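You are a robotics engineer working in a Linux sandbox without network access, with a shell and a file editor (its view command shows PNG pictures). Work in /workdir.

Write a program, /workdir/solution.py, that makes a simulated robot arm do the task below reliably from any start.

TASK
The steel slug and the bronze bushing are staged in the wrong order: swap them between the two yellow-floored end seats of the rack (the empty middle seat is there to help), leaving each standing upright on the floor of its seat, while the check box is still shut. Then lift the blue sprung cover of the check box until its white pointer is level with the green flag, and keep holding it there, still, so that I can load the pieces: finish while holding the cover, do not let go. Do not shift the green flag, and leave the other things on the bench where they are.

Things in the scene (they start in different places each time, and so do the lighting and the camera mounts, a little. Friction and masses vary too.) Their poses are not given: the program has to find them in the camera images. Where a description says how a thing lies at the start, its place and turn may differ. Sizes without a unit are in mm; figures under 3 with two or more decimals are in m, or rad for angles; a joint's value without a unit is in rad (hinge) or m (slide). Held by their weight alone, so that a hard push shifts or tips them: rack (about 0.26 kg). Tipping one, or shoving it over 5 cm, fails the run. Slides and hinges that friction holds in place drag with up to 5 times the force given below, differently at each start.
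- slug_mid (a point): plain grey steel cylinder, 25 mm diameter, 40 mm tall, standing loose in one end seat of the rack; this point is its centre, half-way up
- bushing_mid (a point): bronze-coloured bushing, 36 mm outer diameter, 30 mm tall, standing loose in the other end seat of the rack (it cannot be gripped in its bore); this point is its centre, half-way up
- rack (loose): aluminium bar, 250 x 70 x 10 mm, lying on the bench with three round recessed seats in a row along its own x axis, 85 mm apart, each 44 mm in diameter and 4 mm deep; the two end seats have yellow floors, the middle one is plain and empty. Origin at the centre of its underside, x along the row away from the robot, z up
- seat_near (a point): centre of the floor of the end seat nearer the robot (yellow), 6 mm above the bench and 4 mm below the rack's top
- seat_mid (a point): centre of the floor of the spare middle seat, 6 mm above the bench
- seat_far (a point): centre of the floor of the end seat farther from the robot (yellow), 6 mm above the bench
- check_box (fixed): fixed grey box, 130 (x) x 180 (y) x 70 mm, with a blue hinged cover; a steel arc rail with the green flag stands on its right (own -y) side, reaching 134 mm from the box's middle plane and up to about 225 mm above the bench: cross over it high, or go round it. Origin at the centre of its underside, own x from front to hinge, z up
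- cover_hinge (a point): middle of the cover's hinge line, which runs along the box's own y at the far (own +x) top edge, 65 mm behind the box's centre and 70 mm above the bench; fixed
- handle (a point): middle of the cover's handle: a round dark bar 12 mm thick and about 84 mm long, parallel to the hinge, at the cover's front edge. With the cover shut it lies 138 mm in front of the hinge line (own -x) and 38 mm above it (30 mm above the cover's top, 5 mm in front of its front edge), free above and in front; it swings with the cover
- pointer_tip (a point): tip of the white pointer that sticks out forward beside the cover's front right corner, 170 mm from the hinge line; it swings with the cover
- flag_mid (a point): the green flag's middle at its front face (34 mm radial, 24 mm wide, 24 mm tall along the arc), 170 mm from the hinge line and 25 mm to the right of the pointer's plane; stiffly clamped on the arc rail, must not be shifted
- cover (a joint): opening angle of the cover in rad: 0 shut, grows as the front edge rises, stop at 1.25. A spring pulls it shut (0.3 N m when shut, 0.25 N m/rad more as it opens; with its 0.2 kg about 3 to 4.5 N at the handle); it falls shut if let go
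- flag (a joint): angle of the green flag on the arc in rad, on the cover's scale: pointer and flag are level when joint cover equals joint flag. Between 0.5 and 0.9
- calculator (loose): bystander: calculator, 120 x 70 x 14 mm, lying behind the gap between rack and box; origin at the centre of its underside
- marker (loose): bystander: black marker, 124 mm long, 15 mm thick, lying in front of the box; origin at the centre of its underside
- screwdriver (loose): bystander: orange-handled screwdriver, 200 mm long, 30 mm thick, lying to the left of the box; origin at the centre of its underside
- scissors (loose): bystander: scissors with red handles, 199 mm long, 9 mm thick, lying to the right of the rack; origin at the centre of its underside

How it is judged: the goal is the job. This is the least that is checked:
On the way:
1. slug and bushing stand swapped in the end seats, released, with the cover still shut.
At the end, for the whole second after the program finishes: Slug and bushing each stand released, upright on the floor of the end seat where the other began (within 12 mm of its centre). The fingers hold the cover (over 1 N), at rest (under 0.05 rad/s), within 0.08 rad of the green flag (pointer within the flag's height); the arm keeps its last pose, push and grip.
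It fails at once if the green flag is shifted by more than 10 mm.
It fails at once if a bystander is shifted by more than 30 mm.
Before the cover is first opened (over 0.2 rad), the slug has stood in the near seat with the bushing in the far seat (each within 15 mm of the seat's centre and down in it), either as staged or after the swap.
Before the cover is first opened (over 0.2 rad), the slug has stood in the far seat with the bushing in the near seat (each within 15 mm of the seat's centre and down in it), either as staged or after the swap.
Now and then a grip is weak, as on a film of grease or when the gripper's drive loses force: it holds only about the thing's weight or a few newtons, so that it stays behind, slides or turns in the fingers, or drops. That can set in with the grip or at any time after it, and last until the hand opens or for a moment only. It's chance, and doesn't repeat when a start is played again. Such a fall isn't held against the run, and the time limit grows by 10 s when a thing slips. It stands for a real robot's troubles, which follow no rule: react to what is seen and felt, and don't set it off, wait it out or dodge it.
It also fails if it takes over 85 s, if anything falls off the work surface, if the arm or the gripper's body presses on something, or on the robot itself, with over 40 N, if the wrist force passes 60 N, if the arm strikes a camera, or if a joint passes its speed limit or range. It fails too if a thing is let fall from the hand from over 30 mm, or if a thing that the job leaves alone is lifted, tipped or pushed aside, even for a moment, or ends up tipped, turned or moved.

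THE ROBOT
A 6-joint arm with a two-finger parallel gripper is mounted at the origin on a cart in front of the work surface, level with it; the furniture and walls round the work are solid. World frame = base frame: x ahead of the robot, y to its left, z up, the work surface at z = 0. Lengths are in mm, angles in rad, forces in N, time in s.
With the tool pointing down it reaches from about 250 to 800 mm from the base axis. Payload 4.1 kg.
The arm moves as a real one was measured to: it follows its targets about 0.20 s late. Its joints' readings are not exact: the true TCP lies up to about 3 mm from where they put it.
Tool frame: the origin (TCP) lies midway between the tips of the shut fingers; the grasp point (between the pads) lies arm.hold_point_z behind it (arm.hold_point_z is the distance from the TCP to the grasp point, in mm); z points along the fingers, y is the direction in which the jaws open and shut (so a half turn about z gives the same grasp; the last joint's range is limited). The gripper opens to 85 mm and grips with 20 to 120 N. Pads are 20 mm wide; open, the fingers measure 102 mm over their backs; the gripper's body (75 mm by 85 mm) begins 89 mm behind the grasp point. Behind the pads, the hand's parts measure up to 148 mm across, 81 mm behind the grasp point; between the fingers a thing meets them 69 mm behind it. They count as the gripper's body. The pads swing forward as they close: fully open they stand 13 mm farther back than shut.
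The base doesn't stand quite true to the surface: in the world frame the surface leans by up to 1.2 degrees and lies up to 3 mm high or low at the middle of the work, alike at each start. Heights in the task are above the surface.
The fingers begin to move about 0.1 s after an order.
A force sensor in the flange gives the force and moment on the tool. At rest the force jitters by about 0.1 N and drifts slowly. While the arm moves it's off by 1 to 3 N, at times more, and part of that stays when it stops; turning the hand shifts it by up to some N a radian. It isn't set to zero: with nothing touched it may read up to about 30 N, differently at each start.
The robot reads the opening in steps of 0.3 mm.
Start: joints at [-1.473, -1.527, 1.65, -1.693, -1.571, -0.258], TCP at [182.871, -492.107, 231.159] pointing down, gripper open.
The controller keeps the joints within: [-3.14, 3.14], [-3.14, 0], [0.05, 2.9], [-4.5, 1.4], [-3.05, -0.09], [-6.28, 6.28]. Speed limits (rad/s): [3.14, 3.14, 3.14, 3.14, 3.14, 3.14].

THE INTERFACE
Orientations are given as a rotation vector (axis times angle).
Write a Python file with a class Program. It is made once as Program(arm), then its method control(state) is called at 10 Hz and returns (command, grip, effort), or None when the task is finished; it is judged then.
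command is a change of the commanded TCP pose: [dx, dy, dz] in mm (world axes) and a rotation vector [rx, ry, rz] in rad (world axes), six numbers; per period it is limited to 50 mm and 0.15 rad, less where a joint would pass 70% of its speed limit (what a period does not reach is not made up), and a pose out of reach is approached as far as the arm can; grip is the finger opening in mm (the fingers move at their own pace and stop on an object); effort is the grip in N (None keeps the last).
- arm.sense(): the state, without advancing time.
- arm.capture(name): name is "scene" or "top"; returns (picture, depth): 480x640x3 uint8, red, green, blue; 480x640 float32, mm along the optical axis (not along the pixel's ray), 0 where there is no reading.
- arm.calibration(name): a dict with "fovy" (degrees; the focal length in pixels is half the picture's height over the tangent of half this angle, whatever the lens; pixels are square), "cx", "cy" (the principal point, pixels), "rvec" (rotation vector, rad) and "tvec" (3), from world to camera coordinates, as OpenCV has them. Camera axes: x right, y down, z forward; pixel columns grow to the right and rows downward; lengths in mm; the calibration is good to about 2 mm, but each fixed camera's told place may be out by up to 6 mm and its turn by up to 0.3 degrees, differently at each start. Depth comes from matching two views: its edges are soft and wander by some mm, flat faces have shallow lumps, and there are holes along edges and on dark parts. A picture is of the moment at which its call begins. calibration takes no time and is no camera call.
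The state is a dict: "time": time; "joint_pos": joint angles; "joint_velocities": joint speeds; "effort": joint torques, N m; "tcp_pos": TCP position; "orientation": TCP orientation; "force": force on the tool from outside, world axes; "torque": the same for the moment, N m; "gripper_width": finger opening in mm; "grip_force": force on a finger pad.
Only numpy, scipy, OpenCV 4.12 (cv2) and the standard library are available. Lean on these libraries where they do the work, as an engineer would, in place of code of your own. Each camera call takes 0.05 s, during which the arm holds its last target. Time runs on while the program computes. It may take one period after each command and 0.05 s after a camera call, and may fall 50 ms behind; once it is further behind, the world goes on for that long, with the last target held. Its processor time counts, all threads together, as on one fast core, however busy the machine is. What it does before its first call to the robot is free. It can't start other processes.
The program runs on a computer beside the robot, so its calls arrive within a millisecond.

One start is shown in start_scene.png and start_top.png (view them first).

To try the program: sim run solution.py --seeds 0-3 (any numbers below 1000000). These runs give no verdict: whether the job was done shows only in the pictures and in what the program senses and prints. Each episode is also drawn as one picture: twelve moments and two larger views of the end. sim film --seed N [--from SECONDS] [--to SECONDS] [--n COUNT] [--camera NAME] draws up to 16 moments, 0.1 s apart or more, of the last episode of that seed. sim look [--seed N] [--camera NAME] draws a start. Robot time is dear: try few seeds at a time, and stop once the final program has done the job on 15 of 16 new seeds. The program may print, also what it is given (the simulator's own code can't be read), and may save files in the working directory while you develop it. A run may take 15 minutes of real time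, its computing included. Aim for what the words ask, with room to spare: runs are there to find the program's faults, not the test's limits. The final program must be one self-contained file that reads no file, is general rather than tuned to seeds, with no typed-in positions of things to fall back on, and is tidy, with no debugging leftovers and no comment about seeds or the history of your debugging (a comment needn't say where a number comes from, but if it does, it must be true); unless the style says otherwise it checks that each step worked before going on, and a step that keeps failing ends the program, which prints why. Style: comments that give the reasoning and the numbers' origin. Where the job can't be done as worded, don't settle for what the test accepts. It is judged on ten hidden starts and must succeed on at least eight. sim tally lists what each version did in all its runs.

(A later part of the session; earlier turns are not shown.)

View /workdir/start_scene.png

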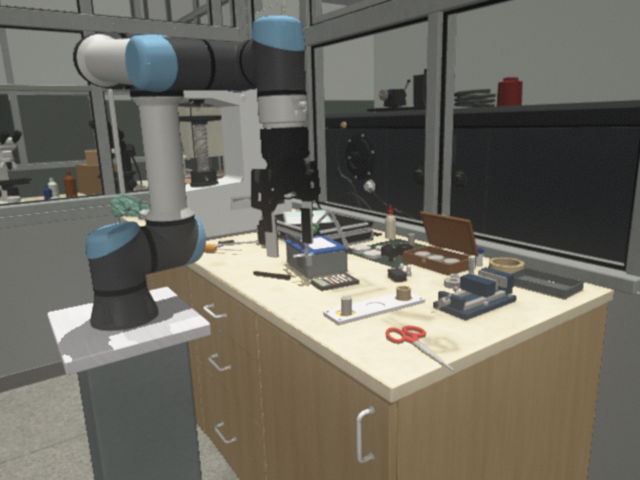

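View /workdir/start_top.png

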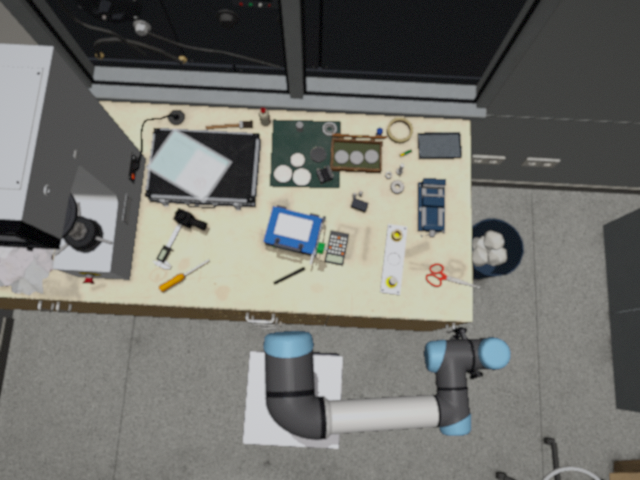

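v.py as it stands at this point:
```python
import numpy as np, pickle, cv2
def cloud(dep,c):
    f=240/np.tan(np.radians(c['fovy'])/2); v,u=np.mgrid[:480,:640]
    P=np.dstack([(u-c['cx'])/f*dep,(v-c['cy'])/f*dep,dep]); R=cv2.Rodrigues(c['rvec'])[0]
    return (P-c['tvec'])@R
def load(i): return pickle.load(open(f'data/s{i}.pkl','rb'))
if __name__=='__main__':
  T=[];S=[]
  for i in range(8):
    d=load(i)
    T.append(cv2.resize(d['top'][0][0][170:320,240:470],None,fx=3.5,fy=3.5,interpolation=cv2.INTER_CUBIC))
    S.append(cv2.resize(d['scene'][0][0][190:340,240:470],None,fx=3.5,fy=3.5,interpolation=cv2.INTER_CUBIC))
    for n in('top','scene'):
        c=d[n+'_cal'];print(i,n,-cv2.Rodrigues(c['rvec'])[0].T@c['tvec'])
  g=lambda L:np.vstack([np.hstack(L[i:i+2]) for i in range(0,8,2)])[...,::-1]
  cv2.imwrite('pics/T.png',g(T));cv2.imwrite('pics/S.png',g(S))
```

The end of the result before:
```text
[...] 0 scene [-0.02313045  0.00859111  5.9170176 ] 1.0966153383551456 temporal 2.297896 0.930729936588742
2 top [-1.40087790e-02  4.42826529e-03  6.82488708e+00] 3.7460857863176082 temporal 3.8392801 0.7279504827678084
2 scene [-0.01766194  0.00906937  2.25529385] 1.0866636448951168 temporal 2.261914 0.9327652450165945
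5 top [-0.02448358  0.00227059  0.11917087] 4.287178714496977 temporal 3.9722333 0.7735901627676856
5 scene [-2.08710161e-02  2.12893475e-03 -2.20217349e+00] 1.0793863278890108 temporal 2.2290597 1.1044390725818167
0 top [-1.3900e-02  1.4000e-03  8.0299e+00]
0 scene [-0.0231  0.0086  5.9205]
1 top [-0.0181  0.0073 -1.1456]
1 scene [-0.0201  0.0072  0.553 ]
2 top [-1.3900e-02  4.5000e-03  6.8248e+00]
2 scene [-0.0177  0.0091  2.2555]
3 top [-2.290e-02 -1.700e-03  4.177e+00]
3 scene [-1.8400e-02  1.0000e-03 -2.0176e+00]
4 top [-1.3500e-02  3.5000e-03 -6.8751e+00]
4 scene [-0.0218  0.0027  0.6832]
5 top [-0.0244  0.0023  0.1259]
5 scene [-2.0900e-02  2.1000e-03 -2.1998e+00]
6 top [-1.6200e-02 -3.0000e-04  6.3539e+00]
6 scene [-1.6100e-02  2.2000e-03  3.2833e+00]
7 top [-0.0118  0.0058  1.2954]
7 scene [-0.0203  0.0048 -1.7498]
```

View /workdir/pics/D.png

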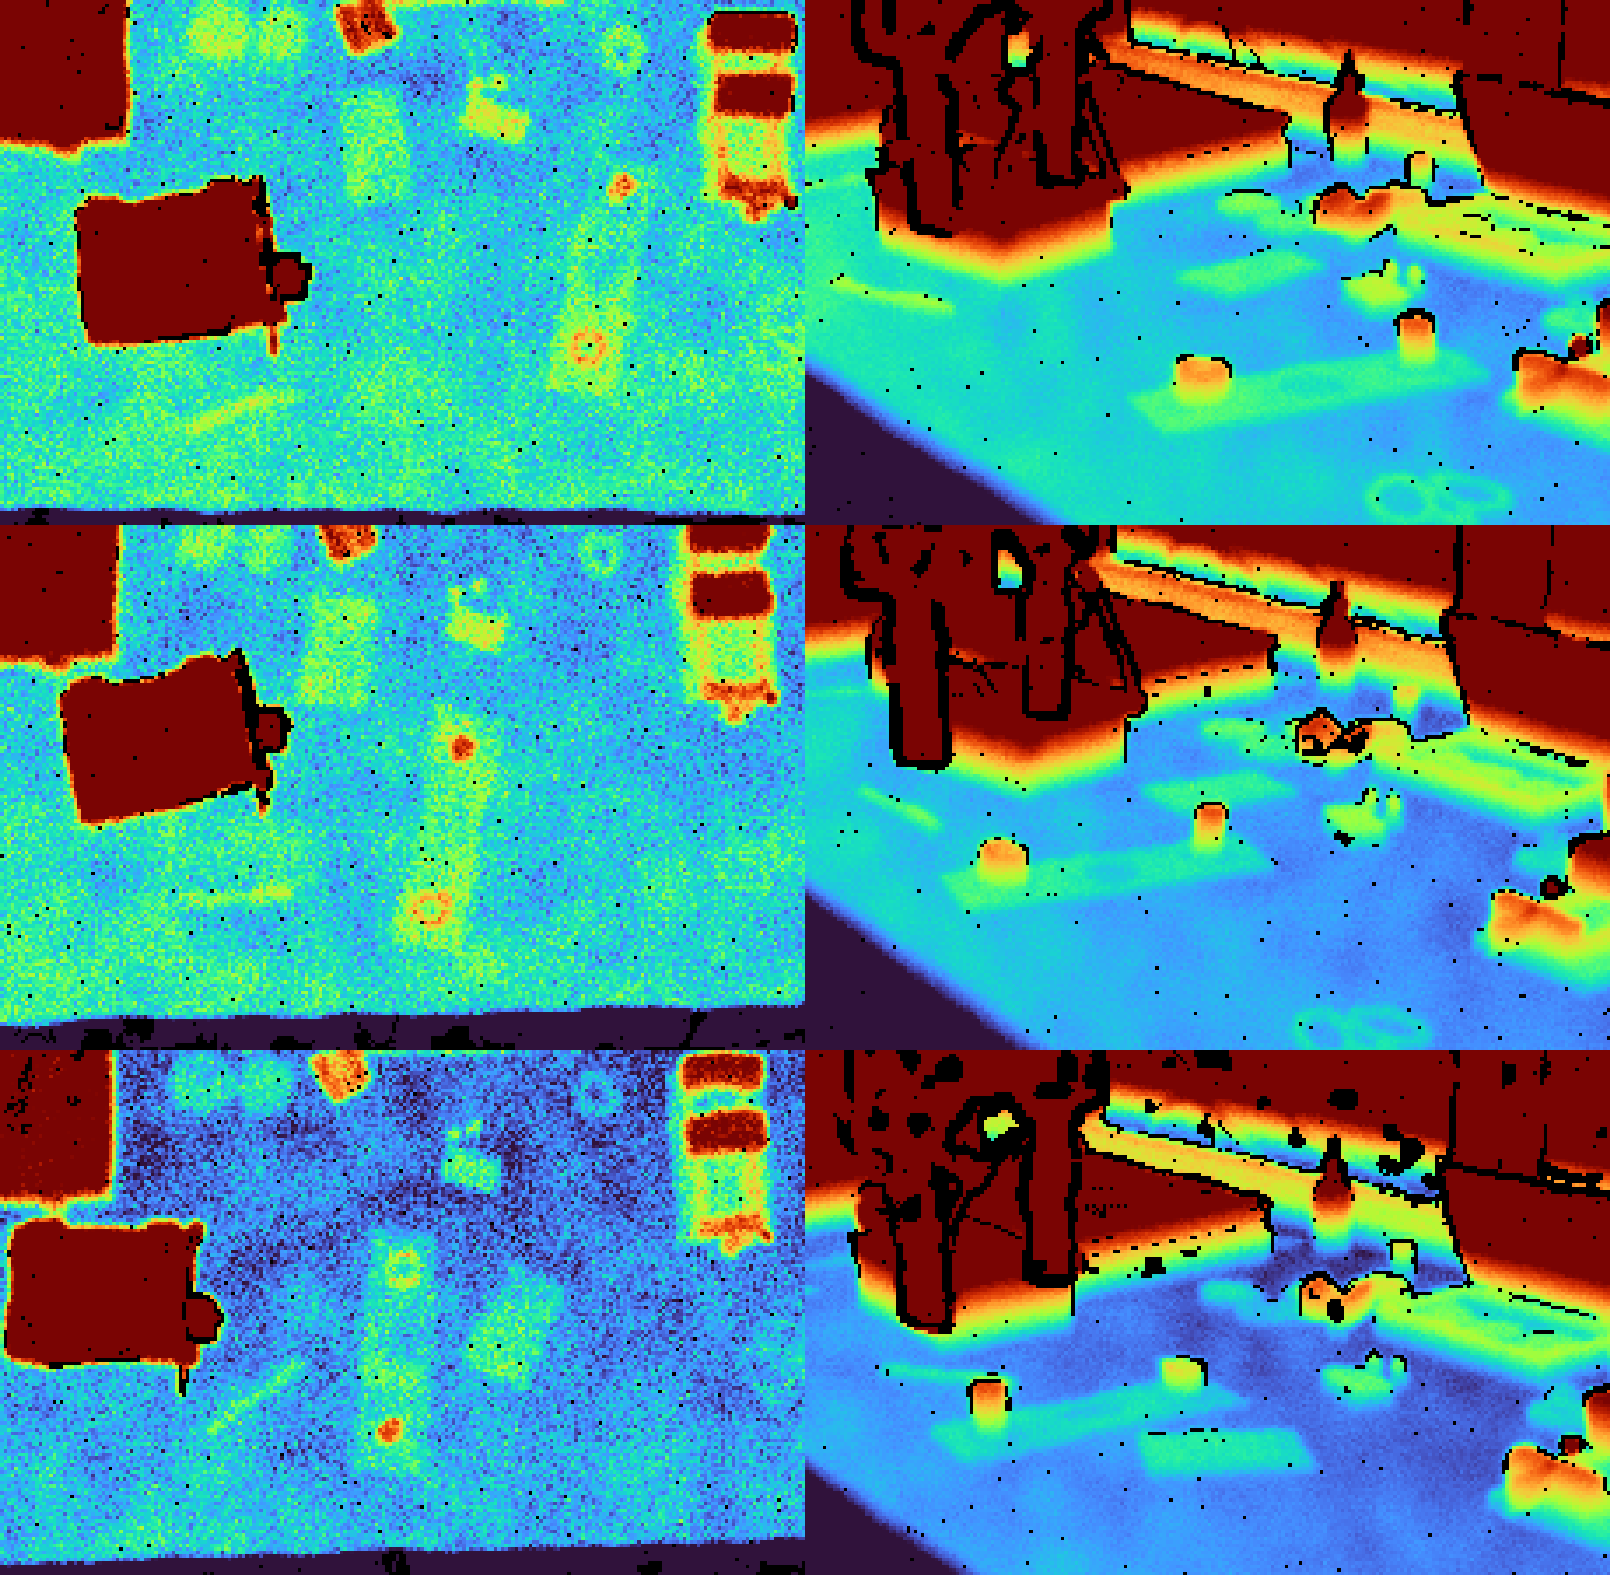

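```bash
cd /workdir; cat > v3.py <<'E'
from v import *
rows=[]
for i in range(8):
    d=load(i)
    im=np.mean([x[0] for x in d['top']],0).astype('f4');P=cloud(d['top'][0][1],d['top_cal'])
    y=(np.minimum(im[...,0],im[...,1])-im[...,2])/(im.max(2)+1)
    m=((y>.42)&(P[...,0]>300)&(P[...,0]<800)&(abs(P[...,1]+200)<400)&(P[...,2]<60)).astype('u1')
    n,l,s,c=cv2.connectedComponentsWithStats(cv2.dilate(m,np.ones((3,3))))
    r=[];
    for k in range(1,n):
        p=np.median(P[l==k],0)
        if s[k,4]>40 and p[1]<-100:
            print(i,s[k,4],p.round())
            u,v=c[k].astype(int);r.append(cv2.resize(im[v-14:v+14,u-14:u+14],None,fx=8,fy=8,interpolation=0))
            cal=d['scene_cal'];q=cv2.Rodrigues(cal['rvec'])[0]@[p[0],p[1],20]+cal['tvec'];u,v=(q[:2]/q[2]*478+[cal['cx'],cal['cy']]).astype(int)
            r.append(cv2.resize(d['scene'][0][0][v-14:v+14,u-14:u+14].astype('f4'),None,fx=8,fy=8,interpolation=0))
    b=(im[...,2]-im[...,0]>50)&(P[...,2]>60)&(P[...,2]<100)&(P[...,0]>300);print(' box',np.median(P[b],0).round())
    rows.append(np.hstack(r[:4]))
    D=np.array([x[1] for x in d['scene']])[:,295:330,270:400]; 
    e=np.where((D[0]>0)&(D[1]>0),D[0]-D[1],0); print(' blur diff',cv2.GaussianBlur(e,(0,0),4).std(),e.std())
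cv2.imwrite('pics/Z.png',np.hstack([np.vstack(rows[:4]),np.vstack(rows[4:])])[...,::-1])
E
python3 v3.py
cat > hover.py <<'E'
import numpy as np, pickle, os
from scipy.spatial.transform import Rotation as Rot
class Program:
    def __init__(s, arm):
        s.arm=arm; s.g=s.run(); s.log=[]; s.shots=[]
    def control(s, st):
        s.st=st; s.log.append(st); return next(s.g,None)
    def mv(s,p,R,T,w):
        n=int(T*10);p0=s.p;dr=(R*s.R.inv()).as_rotvec();u0=0
        for k in range(1,n+1):
            u=k/n;u=u*u*(3-2*u)
            yield np.r_[(np.array(p)-p0)*(u-u0),dr*(u-u0)],w,20;u0=u
        s.p=np.array(p,float);s.R=R
        for k in range(8): yield np.zeros(6),w,20
        print(round(s.st['time'],2),s.st['tcp_pos']-p,(R*Rot.from_rotvec(s.st['orientation']).inv()).as_rotvec(),s.st['force'].round(2),s.st['gripper_width'],s.st['joint_pos'].round(2))
        s.shots.append((s.st,[s.arm.capture('scene') for _ in range(3)],s.arm.capture('top')))
    def run(s):
        s.p=s.st['tcp_pos'];s.R=Rot.from_rotvec(s.st['orientation']);print(s.R.as_matrix())
        def ori(a):
            y=np.array([np.cos(a),np.sin(a),0]);z=np.array([0,0,-1.]);return Rot.from_matrix(np.c_[np.cross(y,z),y,z])
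        y0=s.R.as_matrix()[:,1];a=np.radians(-42)
        if y0@[np.cos(a),np.sin(a),0]<0:a+=np.pi
        yield from s.mv([430,-370,120],ori(a),2,60)
        yield from s.mv([430,-370,70],ori(a),1,60)
        yield from s.mv([430,-370,70],ori(a),.5,30)
        yield from s.mv([430,-370,70],ori(a),.5,0)
        yield from s.mv([430,-370,70],ori(a+1.57),1.5,0)
        yield from s.mv([550,-370,70],ori(a),1.5,0)
        pickle.dump((s.shots,s.log,s.arm.calibration('scene'),s.arm.calibration('top')),open(f'data/h{os.getpid()}.pkl','wb'))
E
sim run hover.py --seeds 0-1; ls data pics
```

View /workdir/pics/Z.png

```text
0 71 [ 606. -320.   11.]
0 84 [ 445. -285.   29.]
 box [516. 125.  84.]
 blur diff 1.7502761 3.8105195
1 92 [ 585. -145.   10.]
1 66 [ 429. -190.   22.]
 box [506. 224.  78.]
 blur diff 1.6191738 3.8490696
2 79 [ 556. -171.   23.]
2 55 [ 402. -144.   30.]
 box [559. 131.  85.]
 blur diff 2.0372212 4.0701523
3 79 [ 604. -287.   12.]
3 56 [ 442. -304.   28.]
 box [521. 217.  80.]
 blur diff 1.6175438 4.0472794
4 82 [ 518. -259.    4.]
4 65 [ 364. -231.   20.]
 box [496. 151.  71.]
 blur diff 1.9251705 3.9713054
5 67 [ 577. -124.   17.]
5 64 [ 399. -103.   15.]
 box [536. 188.  77.]
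 blur diff 2.7927306 4.865323
6 67 [ 404. -261.   20.]
 box [512. 190.  83.]
 blur diff 1.6675822 4.1953697
7 87 [ 577. -273.   14.]
7 64 [ 418. -258.   22.]
 box [554.  90.  79.]
 blur diff 2.1542516 4.449731
seed 0: ran (14.35 s, 0.05 s of it while the program computed)
  peaks (forces smoothed over 0.04 s; joint_speed as a share of its limit): {'wrist_N': 0.45, 'joint_speed': 0.52}
  printed:
    [[ 3.48370672e-01 -9.37356855e-01 -1.73405178e-05]
     [-9.37356846e-01 -3.48370671e-01  1.39299706e-04]
     [-1.36614462e-04 -3.22736791e-05 -9.99999990e-01]]
    2.8 [ 0.01523491 -0.0231515   0.02666567] [ 2.88595186e-05 -1.33635260e-05  3.33875843e-05] [ 10.34  10.41 -23.16] 59.925000000000004 [-0.95 -1.36  1.75 -1.96 -1.57  1.35]
    4.8 [ 0.00530645 -0.01565304  0.02569926] [ 1.63421849e-05 -3.70975971e-05  4.53872023e-05] [ 10.72  10.66 -22.97] 59.925000000000004 [-0.95 -1.31  1.83 -2.09 -1.57  1.35]
    6.3 [ 0.00019196  0.00919525 -0.00084612] [-2.96622921e-05 -5.53051764e-05  5.73865881e-05] [ 10.51  10.53 -22.87] 30.090000000000003 [-0.95 -1.31  1.83 -2.09 -1.57  1.35]
    7.8 [ 0.02151795 -0.00420676  0.03316356] [ 5.53576069e-05 -9.13574089e-06  9.38815446e-06] [ 10.72  10.68 -22.9 ] 0.0 [-0.95 -1.31  1.83 -2.09 -1.57  1.35]
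    10.3 [0.01778554 0.00371285 0.01310018] [7.77173802e-06 1.59558977e-05 1.47493873e-02] [  4.88  13.4  -22.34] 0.0 [-0.95 -1.31  1.83 -2.09 -1.57 -0.2 ]
    12.8 [ 0.01662328  0.0115709  -0.0064998 ] [-1.23004934e-05 -5.07874875e-05 -3.86132458e-05] [ 10.17  10.92 -22.9 ] 0.0 [-0.8  -1.1   1.53 -2.   -1.57  1.51]
seed 1: ran (14.38 s, 0.08 s of it while the program computed)
  peaks (forces smoothed over 0.04 s; joint_speed as a share of its limit): {'wrist_N': 0.45, 'joint_speed': 0.52}
  printed:
    [[ 3.48325679e-01 -9.37373576e-01 -1.88946869e-06]
     [-9.37373571e-01 -3.48325677e-01  1.04641510e-04]
     [-9.87463365e-05 -3.46781868e-05 -9.99999995e-01]]
    2.8 [-0.01076241 -0.00322954  0.01115743] [ 2.36069964e-06 -1.75901100e-05 -2.66126978e-05] [ -1.51 -13.13  -5.96] 59.925000000000004 [-0.95 -1.36  1.75 -1.96 -1.57  1.35]
    4.8 [-0.02271043 -0.0106243   0.00674978] [ 6.58678336e-06 -4.40880492e-05  4.53869643e-05] [ -1.1  -12.99  -5.65] 59.925000000000004 [-0.95 -1.31  1.83 -2.09 -1.57  1.35]
    6.3 [0.00831473 0.01557203 0.01456412] [ 1.21152514e-05 -1.06001168e-05 -6.26126037e-05] [ -1.19 -13.22  -5.63] 30.090000000000003 [-0.95 -1.31  1.83 -2.09 -1.57  1.35]
    7.8 [-0.01665966 -0.03042472  0.03174462] [ 5.53570587e-05 -9.13906234e-06  5.73881545e-05] [ -1.39 -13.16  -5.35] 0.0 [-0.95 -1.31  1.83 -2.09 -1.57  1.35]
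    10.3 [-0.02254511 -0.00449877  0.01687715] [ 3.86595041e-05 -6.08960185e-06  1.47973877e-02] [  2.81 -11.86  -5.56] 0.0 [-0.95 -1.31  1.83 -2.09 -1.57 -0.2 ]
    12.8 [-0.01550233 -0.00071446 -0.02796961] [-4.62428387e-05 -5.04345438e-05 -3.86127580e-05] [ -1.46 -13.08  -5.45] 0.0 [-0.8  -1.1   1.53 -2.   -1.57  1.51]
seed 0 drawn, picture: /workdir/pics/film_10_0.png
seed 1 drawn, picture: /workdir/pics/film_10_1.png
2 run
data:
h1028.pkl
h1030.pkl
s0.pkl
s1.pkl
s2.pkl
s3.pkl
s4.pkl
s5.pkl
s6.pkl
s7.pkl

pics:
D.png
S.png
T.png
film_10_0.png
film_10_1.png
Traceback (most recent call last):
  File "/workdir/v3.py", line 21, in <module>
    cv2.imwrite('pics/Z.png',np.hstack([np.vstack(rows[:4]),np.vstack(rows[4:])])[...,::-1])
                                                            ~~~~~~~~~^^^^^^^^^^
ValueError: all the input array dimensions except for the concatenation axis must match exactly, but along dimension 1, the array at index 0 has size 896 and the array at index 2 has size 448
```

```text
The path /workdir/pics/Z.png does not exist. Please provide a valid path.
```

```bash
cd /workdir; sed -i 's/y>.42/y>.33/; s/rows.append(np.hstack(r\[:4\]))/r+=[r[0]*0]*4;rows.append(np.hstack(r[:4]))/' v3.py; python3 v3.py | grep -v -e blur -e box
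cat > v4.py <<'E'
from v import *
import glob
rows=[]
for f in sorted(glob.glob('data/h*.pkl')):
    shots,log,cal,ct=pickle.load(open(f,'rb'))
    a=[];b=[]
    for st,sc,top in shots[1:]:
        q=cv2.Rodrigues(cal['rvec'])[0]@st['tcp_pos']+cal['tvec'];uv=q[:2]/q[2]*478+[cal['cx'],cal['cy']];u,v=uv.astype(int)
        im=cv2.resize(sc[0][0][v-45:v+19,u-27:u+27],None,fx=6,fy=6,interpolation=0)
        cv2.circle(im,(int((uv[0]-u+27.5)*6),int((uv[1]-v+45.5)*6)),3,(255,0,0),-1);a.append(im[...,::-1])
        dd=sc[0][1][v-45:v+19,u-27:u+27];dm=cv2.applyColorMap(np.clip((dd-q[2]+50)/100*255,0,255).astype('u1'),cv2.COLORMAP_TURBO);dm[dd==0]=0
        b.append(cv2.resize(dm,None,fx=6,fy=6,interpolation=0))
    rows+=[np.hstack(a),np.hstack(b)]
cv2.imwrite('pics/H.png',np.vstack(rows))
for s in log[:45]:print(round(s['time'],1),s['tcp_pos'].round(1),s['force'].round(2),s['gripper_width'])
E
python3 v4.py
```

View /workdir/pics/Z.png

View /workdir/pics/H.png

View /workdir/pics/film_10_0.png

```text
0 89 [ 607. -318.   11.]
0 106 [ 445. -285.   29.]
1 112 [ 586. -145.   10.]
1 112 [ 425. -188.   21.]
2 93 [ 556. -173.   22.]
2 95 [ 397. -142.   29.]
3 94 [ 604. -288.   12.]
3 84 [ 442. -298.   27.]
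4 95 [ 520. -259.    4.]
4 105 [ 360. -225.   18.]
5 86 [ 576. -122.   17.]
5 87 [ 401. -103.   16.]
6 64 [ 582. -278.   22.]
6 80 [ 403. -265.   19.]
7 109 [ 578. -273.   13.]
7 94 [ 417. -258.   21.]
0.0 [ 182.9 -492.1  231.1] [  2.07 -13.02  -5.93] 85.425
0.1 [ 183.  -492.1  231.1] [  2.1  -13.09  -5.79] 85.425
0.2 [ 183.8 -491.6  230.7] [  1.75 -13.23  -6.14] 71.91
0.3 [ 186.7 -490.3  229.4] [  1.39 -13.1   -5.57] 60.18000000000001
0.4 [ 192.2 -487.6  227. ] [  1.53 -13.38  -5.09] 59.925000000000004
0.5 [ 200.3 -483.7  223.3] [  1.17 -12.83  -5.11] 59.925000000000004
0.6 [ 211.  -478.5  218.5] [  1.29 -13.2   -5.76] 59.925000000000004
0.7 [ 223.8 -472.3  212.8] [  1.24 -13.53  -6.55] 59.925000000000004
0.8 [ 238.4 -465.2  206.3] [  0.77 -13.97  -5.65] 59.925000000000004
0.9 [ 254.5 -457.4  199.1] [  0.77 -13.28  -5.64] 59.925000000000004
1.0 [ 271.6 -449.   191.3] [  0.55 -14.09  -4.91] 59.925000000000004
1.1 [ 289.5 -440.2  183.3] [ -0.39 -13.69  -5.93] 59.925000000000004
1.2 [ 307.7 -431.2  175.2] [  0.18 -13.65  -6.16] 59.925000000000004
1.3 [ 325.9 -422.3  167.1] [ -0.33 -13.67  -4.68] 59.925000000000004
1.4 [ 343.6 -413.5  159. ] [  0.38 -13.46  -6.14] 59.925000000000004
1.5 [ 360.6 -405.   151.3] [ -0.39 -13.68  -6.17] 59.925000000000004
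1.6 [ 376.5 -397.   144.2] [ -1.04 -12.6   -6.7 ] 59.925000000000004
1.7 [ 390.9 -389.8  137.7] [ -1.21 -13.85  -6.2 ] 59.925000000000004
1.8 [ 403.4 -383.5  132. ] [ -1.28 -12.89  -5.23] 59.925000000000004
1.9 [ 413.7 -378.3  127.4] [ -0.39 -13.21  -5.48] 59.925000000000004
2.0 [ 421.3 -374.4  123.9] [ -0.81 -13.19  -6.03] 59.925000000000004
2.1 [ 426.1 -371.9  121.7] [ -0.95 -13.11  -5.86] 59.925000000000004
2.2 [ 428.4 -370.8  120.7] [ -0.99 -13.28  -6.28] 59.925000000000004
2.3 [ 429.4 -370.3  120.3] [ -1.01 -13.05  -5.93] 59.925000000000004
2.4 [ 429.8 -370.1  120.1] [ -1.48 -13.22  -5.68] 59.925000000000004
2.5 [ 429.9 -370.   120.1] [ -1.44 -13.15  -5.88] 59.925000000000004
2.6 [ 430. -370.  120.] [ -1.49 -13.23  -6.13] 59.925000000000004
2.7 [ 430. -370.  120.] [ -1.6  -13.03  -5.84] 59.925000000000004
2.8 [ 430. -370.  120.] [ -1.51 -13.13  -5.96] 59.925000000000004
3.1 [ 430. -370.  120.] [ -1.75 -13.04  -5.72] 59.925000000000004
3.2 [ 430.  -370.   119.3] [ -1.12 -13.07  -5.68] 59.925000000000004
3.3 [ 430.  -370.1  117.2] [ -1.51 -13.46  -5.42] 59.925000000000004
3.4 [ 430.  -370.   113.3] [ -1.09 -13.4   -5.04] 59.925000000000004
3.5 [ 430.1 -370.1  107.9] [ -1.02 -12.95  -5.88] 59.925000000000004
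3.6 [ 430.  -370.1  101.4] [ -0.91 -13.34  -6.12] 59.925000000000004
3.7 [ 430.  -370.1   94.4] [ -1.1  -13.4   -6.16] 59.925000000000004
3.8 [ 430.1 -370.1   87.5] [ -0.65 -13.1   -5.67] 59.925000000000004
3.9 [ 430.  -370.    81.1] [ -1.48 -13.12  -5.62] 59.925000000000004
4.0 [ 430. -370.   76.] [ -1.22 -12.98  -6.09] 59.925000000000004
4.1 [ 430.  -370.    72.7] [ -1.19 -13.02  -6.22] 59.925000000000004
4.2 [ 430.  -370.    71.1] [ -1.06 -13.42  -5.7 ] 59.925000000000004
4.3 [ 430.  -370.    70.4] [ -1.24 -13.1   -5.58] 59.925000000000004
4.4 [ 430.  -370.    70.1] [ -1.27 -13.2   -5.57] 59.925000000000004
4.5 [ 430. -370.   70.] [ -1.14 -13.09  -5.4 ] 59.925000000000004
4.6 [ 430. -370.   70.] [ -1.07 -13.2   -5.84] 59.925000000000004
[ WARN:0@0.954] global loadsave.cpp:1063 imwrite_ Unsupported depth image for selected encoder is fallbacked to CV_8U.
```

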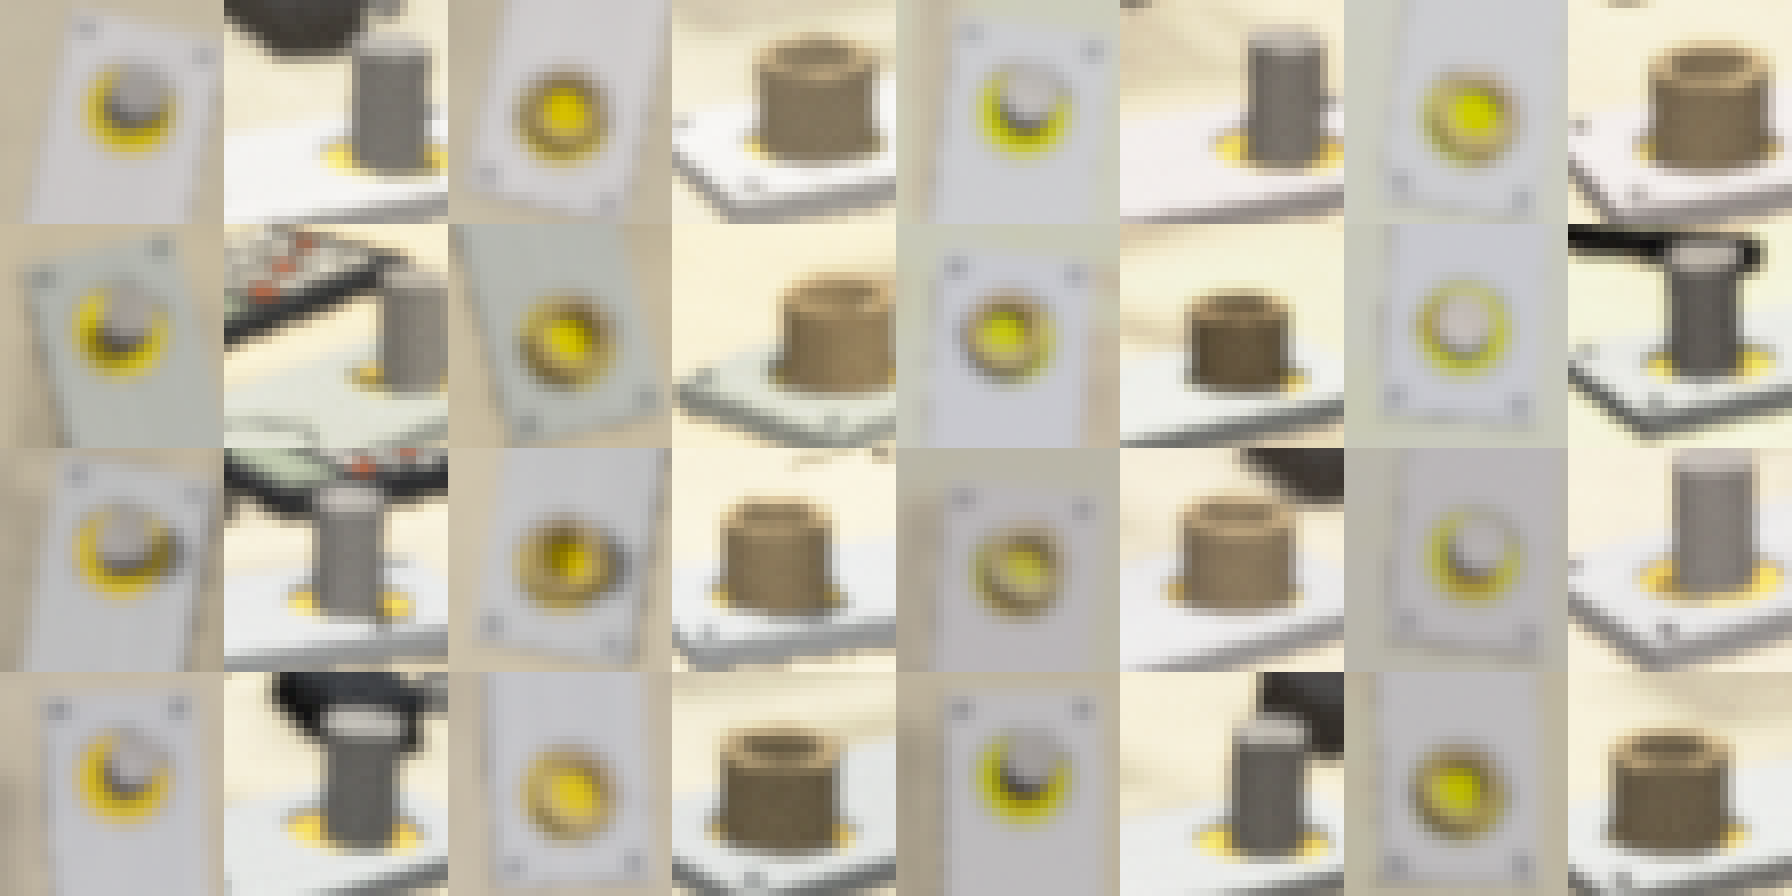

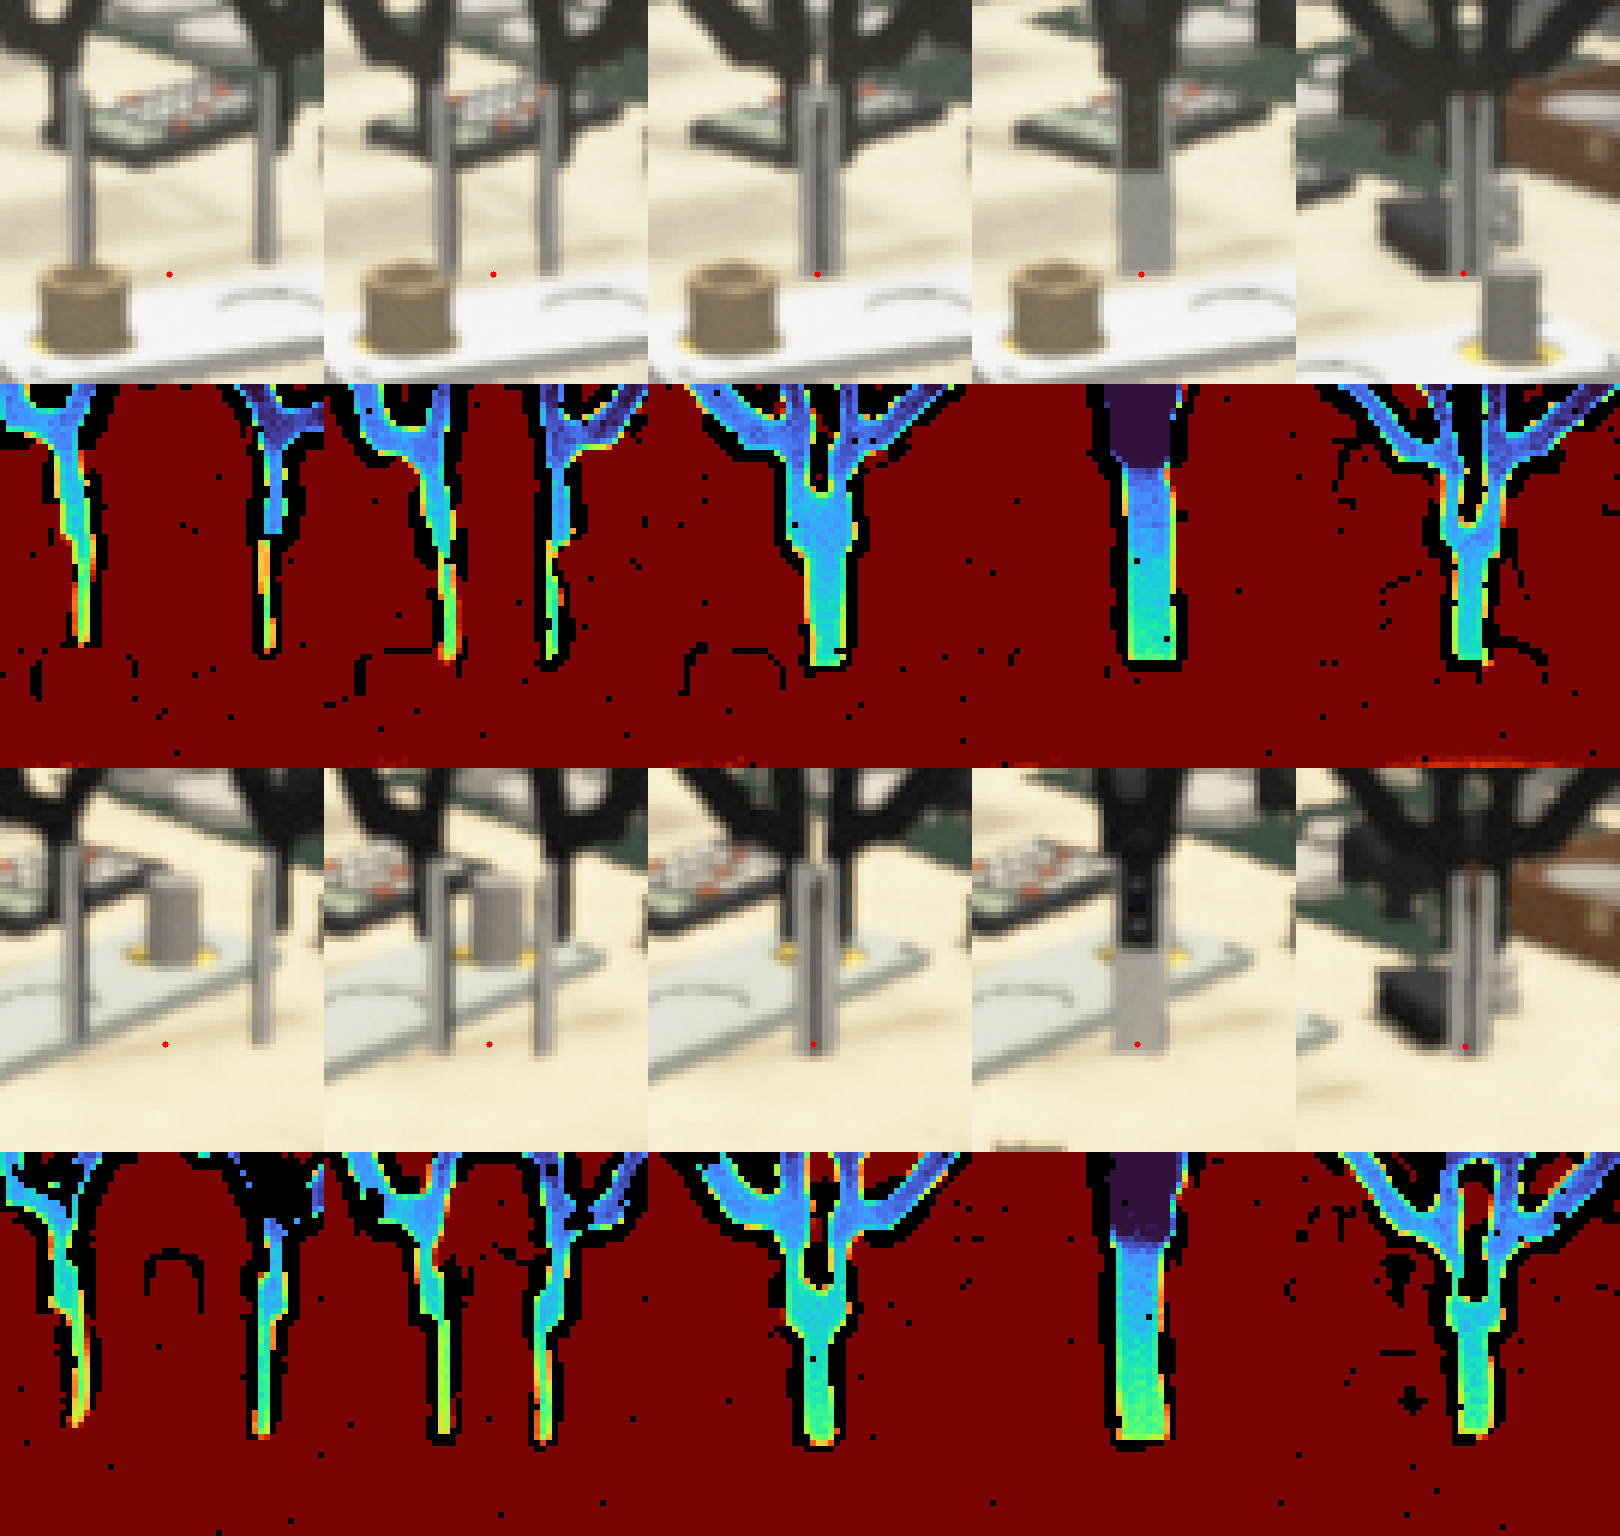

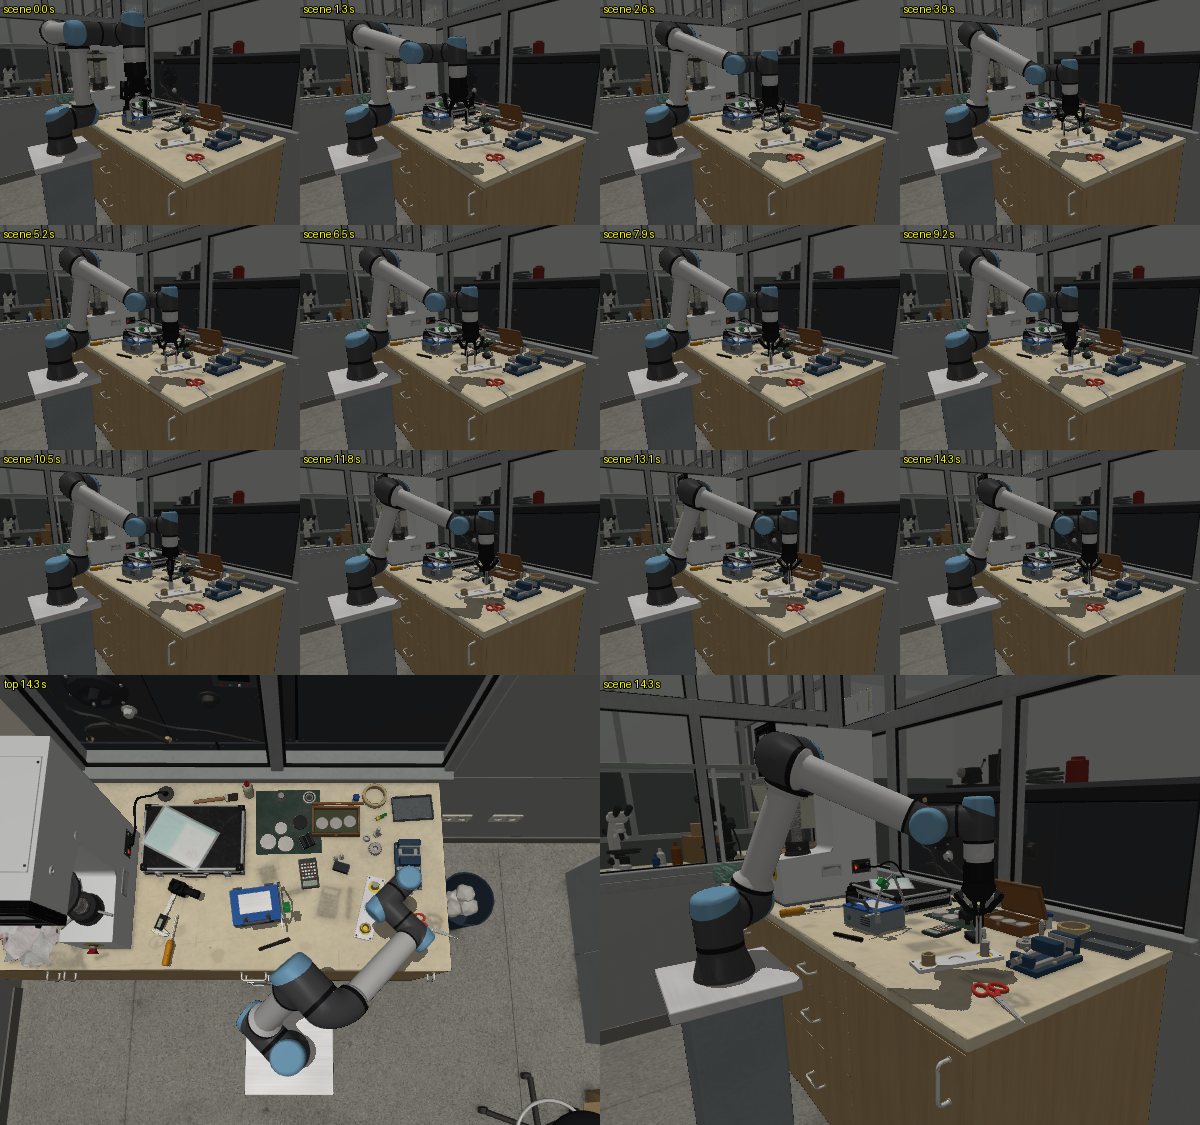

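```bash
cd /workdir; cat > per.py <<'E'
import itertools
import cv2
import numpy as np
from scipy import ndimage
from scipy.optimize import least_squares
from scipy.spatial.transform import Rotation
from scipy.special import expit

UP = np.array([0.0, 0.0, 1.0])
class Failure(Exception): pass
def unit(v): return v/np.linalg.norm(v)

class Camera:
    def __init__(self, calibration):
        self.f = 240 / np.tan(np.radians(calibration["fovy"]) / 2)
        self.c = np.array([calibration["cx"], calibration["cy"]])
        self.R = Rotation.from_rotvec(calibration["rvec"]).as_matrix()
        self.eye = -self.R.T @ calibration["tvec"]
        v, u = np.mgrid[:480, :640]
        self.rays = np.dstack([(u - self.c[0]) / self.f, (v - self.c[1]) / self.f, np.ones(u.shape)]).astype(np.float32)
    def take(self, frames):
        self.image = np.mean([f[0] for f in frames], axis=0, dtype=np.float32)
        depths = np.array([f[1] for f in frames])
        count = (depths > 0).sum(axis=0)
        self.valid = 2 * count > len(frames)
        depth = depths.sum(axis=0) / np.maximum(count, 1).astype(np.float32)
        self.cloud = cv2.transform(self.rays * depth[..., None], np.c_[self.R.T, self.eye])
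    def level(self):
        p = self.cloud[::2, ::2][self.valid[::2, ::2]].astype(float)
        r = np.hypot(p[:, 0], p[:, 1])
        p = p[(r > 300) & (r < 800) & (p[:,0]>0)&(abs(p[:, 2]) < 25)]
        A = np.c_[p[:, :2], np.ones(len(p))]
        keep = np.ones(len(p), bool)
        for _ in range(10):
            k = np.linalg.lstsq(A[keep], p[keep, 2], rcond=None)[0]
            e = abs(p[:, 2] - A @ k)
            keep = e < 3 * np.median(e[keep])
        self.tilt = Rotation.align_vectors([[-k[0], -k[1], 1]], [UP])[0].as_matrix()
        self.origin = k[2] * UP
        self.R = self.R @ self.tilt
        self.eye = (self.eye - self.origin) @ self.tilt
        self.cloud = cv2.transform(self.cloud, np.c_[self.tilt.T, -self.origin @ self.tilt])
        return k
    def project(self, points):
        q = (points - self.eye) @ self.R.T
        return self.f * q[..., :2] / q[..., 2:] + self.c
    def at_height(self, uv, z):
        ray = np.r_[(np.asarray(uv) - self.c) / self.f, 1] @ self.R
        return self.eye + ray * (z - self.eye[2]) / ray[2]
    def pixels_of(self, solids, margin):
        mask = np.zeros((480, 640), np.uint8)
        for s in solids:
            cv2.fillConvexPoly(mask, cv2.convexHull(np.rint(self.project(s)).astype(np.int32)), 1)
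        mask = cv2.dilate(mask, cv2.getStructuringElement(cv2.MORPH_ELLIPSE, (2 * margin + 1,) * 2))
        return cv2.findNonZero(mask).reshape(-1, 2)
    def paint(self, solids, pixels):
        free = np.ones(len(pixels)); shares = []
        for s in reversed(solids):
            uv = self.project(s)
            uv = uv[cv2.convexHull(uv.astype(np.float32), returnPoints=False)[:, 0]]
            edge = np.roll(uv, -1, axis=0) - uv
            normal = edge[:, ::-1] * [1, -1] / (np.linalg.norm(edge, axis=1)[:, None]+1e-9)
            outside = (normal @ pixels.T - (normal * uv).sum(axis=1)[:, None]).max(axis=0)
            shares.append(free * expit(-2.2 * outside))
            free = free - shares[-1]
        return np.array([free] + shares[::-1]).T

def fit(views, x0, rounds=3, margin=3, dbg=None):
    x = np.array(x0, float)
    pix = [cam.pixels_of(model(x), margin) for cam, model in views]
    seen = [cam.image[p[:, 1], p[:, 0]].astype(float) for (cam, _), p in zip(views, pix)]
    pixf=[p.astype(float) for p in pix]
    weights = [np.ones((len(p), 1)) for p in pix]
    def errors(x):
        out = []
        for (cam, model), p, s, w in zip(views, pixf, seen, weights):
            A = cam.paint(model(x), p)
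            B = (A * w * w).T
            out.append(s - A @ np.linalg.solve(B @ A + 1e-3 * np.eye(A.shape[1]), B @ s))
        return out
    for _ in range(rounds):
        weights = [1 / np.sqrt(1 + (e ** 2).mean(axis=1, keepdims=True) / 15 ** 2) for e in errors(x)]
        x = least_squares(lambda x: np.concatenate([(e * w).ravel() for e, w in zip(errors(x), weights)]), x, method="lm", ftol=3e-3, max_nfev=6*(len(x)+1)).x
    if dbg is not None:
        for (cam,_),p,s,e in zip(views,pix,seen,errors(x)):
            im=cam.image.copy();im[p[:,1],p[:,0]]=s-e;lo=p.min(0)-4;hi=p.max(0)+5
            er=im*0+128;er[p[:,1],p[:,0]]+=2*e
            dbg.append([k[lo[1]:hi[1],lo[0]:hi[0]] for k in (cam.image,im,er)])
    return x

RING = np.array([[np.cos(a), np.sin(a), 0] for a in np.arange(16) * np.pi / 8])*1.013
def disc(c, r): return c + r * RING
def block(xs, ys, zs): return np.array(list(itertools.product(xs, ys, zs)), float)
def placed(solids, x, y, yaw):
    c, s = np.cos(yaw), np.sin(yaw)
    R = np.array([[c, s, 0], [-s, c, 0], [0, 0, 1]])
    return [p @ R + [x, y, 0] for p in solids]
def piece_solids(kind, base):
    r,h={'slug':(12.5,40),'bushing':(18,30)}[kind]
    top=base+h*UP
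    out=[np.vstack([disc(base,r),disc(top,r)]),disc(top,r)]
    if kind=='bushing': out.append(disc(top,11))
    return out
RACK=[block((-125,125),(-35,35),(0,10)),block((-125,125),(-35,35),(10,)),disc(np.array([-85,0,8]),21.5),disc(np.array([85,0,8]),21.5)]

def find_seats(top):
    im=top.image
    y=(im[...,:2].min(2)-im[...,2])/(im.max(2)+20)
    r=np.hypot(top.cloud[...,0],top.cloud[...,1])
    y=cv2.GaussianBlur(y,(0,0),3)
    z=cv2.medianBlur(np.ascontiguousarray(top.cloud[...,2]),5)
    pk=(y==cv2.dilate(y,np.ones((13,13))))&(r>250)&(r<850)&(z>-10)&(z<55)
    v,u=np.nonzero(pk);o=np.argsort(-y[v,u])[:25];best=(0,)
    for i,j in itertools.combinations(o,2):
        a,b=top.at_height((u[i],v[i]),15),top.at_height((u[j],v[j]),15)
        if abs(np.linalg.norm(a-b)-170)<18:
            sc=min(y[v[i],u[i]],y[v[j],u[j]])-y[(v[i]+v[j])//2,(u[i]+u[j])//2]
            if sc>.05:print('   cand',round(sc,3),a.round(),b.round())
            if sc>best[0]:best=(sc,a,b)
    return sorted(best[1:],key=lambda p:np.hypot(*p[:2]))
def sheet(dbg,name,k=4):
    rows=[np.hstack([cv2.resize(np.clip(x,0,255).astype('u1'),None,fx=k,fy=k,interpolation=0) for x in d]) for d in dbg]
    W=max(r.shape[1] for r in rows)
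    cv2.imwrite(name,np.vstack([np.pad(r,((0,4),(0,W-r.shape[1]),(0,0))) for r in rows])[...,::-1])
E
cat > t1.py <<'E'
from per import *
from v import load
import time
np.set_printoptions(precision=2,suppress=True,linewidth=150)
dbg=[]
for i in range(8):
    d=load(i);t=time.process_time()
    top=Camera(d['top_cal']);top.take(d['top']);top.level()
    sc=Camera(d['scene_cal']);sc.take(d['scene']);k=sc.level()
    t1=time.process_time()
    seats=find_seats(top);c=(seats[0]+seats[1])/2;dd=seats[1]-seats[0];yaw=np.arctan2(dd[1],dd[0])
    P=sc.cloud;ok=sc.valid&(P[...,2]>17)&(P[...,2]<50);pts=P[ok];col=sc.image[ok];info=[]
    for s in seats:
        m=np.linalg.norm(pts[:,:2]-s[:2],axis=1)<36;q=np.median(pts[m],0);cc=np.median(col[m],0)
        info.append((q,(cc[0]-cc[2])/cc[0],m.sum()))
    kinds=['slug','bushing'] if info[0][1]<info[1][1] else ['bushing','slug']
    cs=(info[0][0]+info[1][0])/2;los=cs-sc.eye;los[2]=0;los=unit(los);cs=cs+8*los
    def model(x,y,yaw,o):
        S=RACK+piece_solids(kinds[1],np.array([85+o[2],o[3],6]))+piece_solids(kinds[0],np.array([-85+o[0],o[1],6]))
        return placed(S,x,y,yaw/100)
    t2=time.process_time()
    x=fit([(top,lambda x:model(*x[:3],x[5:])),(sc,lambda x:model(x[3],x[4],x[2],x[5:]))],[c[0],c[1],yaw*100,cs[0],cs[1],0,0,0,0],dbg=dbg if i in(1,2,5,6) else None)
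    t3=time.process_time()
    a=fit([(top,lambda x:model(*x[:3],x[3:]))],np.r_[x[:3],x[5:]]);b=fit([(sc,lambda x:model(*x[:3],x[3:]))],np.r_[x[3:5],x[2],x[5:]])
    print(i,k*[100,100,1],kinds,[(round(float(q[1]),2),int(q[2])) for q in info],np.array([t1-t,t2-t1,t3-t2]));print('  init',c[:2],yaw*100,cs[:2]);print('  joint',x);print('  top',a);print('  scene',b)
sheet(dbg,'pics/F.png')
E
OMP_NUM_THREADS=1 OPENBLAS_NUM_THREADS=1 python3 t1.py
```

View /workdir/pics/F.png

```text
   cand 0.062 [378. 454.  15.] [524. 522.  15.]
   cand 0.239 [ 450. -285.   15.] [ 602. -322.   15.]
   cand 0.054 [ 450. -285.   15.] [ 614. -254.   15.]
   cand 0.671 [441. 116.  15.] [570.  -7.  15.]
   cand 0.087 [612. 506.  15.] [571. 333.  15.]
   cand 0.086 [ 533. -238.   15.] [ 486. -414.   15.]
   cand 0.102 [ 482. -375.   15.] [ 614. -254.   15.]
numpy/_core/fromnumeric.py:3860: RuntimeWarning: Mean of empty slice.
  return _methods._mean(a, axis=axis, dtype=dtype,
numpy/_core/_methods.py:136: RuntimeWarning: invalid value encountered in divide
  ret = um.true_divide(
/workdir/per.py:53: RuntimeWarning: invalid value encountered in cast
  cv2.fillConvexPoly(mask, cv2.convexHull(np.rint(self.project(s)).astype(np.int32)), 1)
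Traceback (most recent call last):
  File "/workdir/t1.py", line 22, in <module>
    x=fit([(top,lambda x:model(*x[:3],x[5:])),(sc,lambda x:model(x[3],x[4],x[2],x[5:]))],[c[0],c[1],yaw*100,cs[0],cs[1],0,0,0,0],dbg=dbg if i in(1,2,5,6) else None)
  File "/workdir/per.py", line 70, in fit
    pix = [cam.pixels_of(model(x), margin) for cam, model in views]
           ~~~~~~~~~~~~~^^^^^^^^^^^^^^^^^^
  File "/workdir/per.py", line 55, in pixels_of
    return cv2.findNonZero(mask).reshape(-1, 2)
           ^^^^^^^^^^^^^^^^^^^^^^^^^^^^^
AttributeError: 'NoneType' object has no attribute 'reshape'
```

```text
The path /workdir/pics/F.png does not exist. Please provide a valid path.
```

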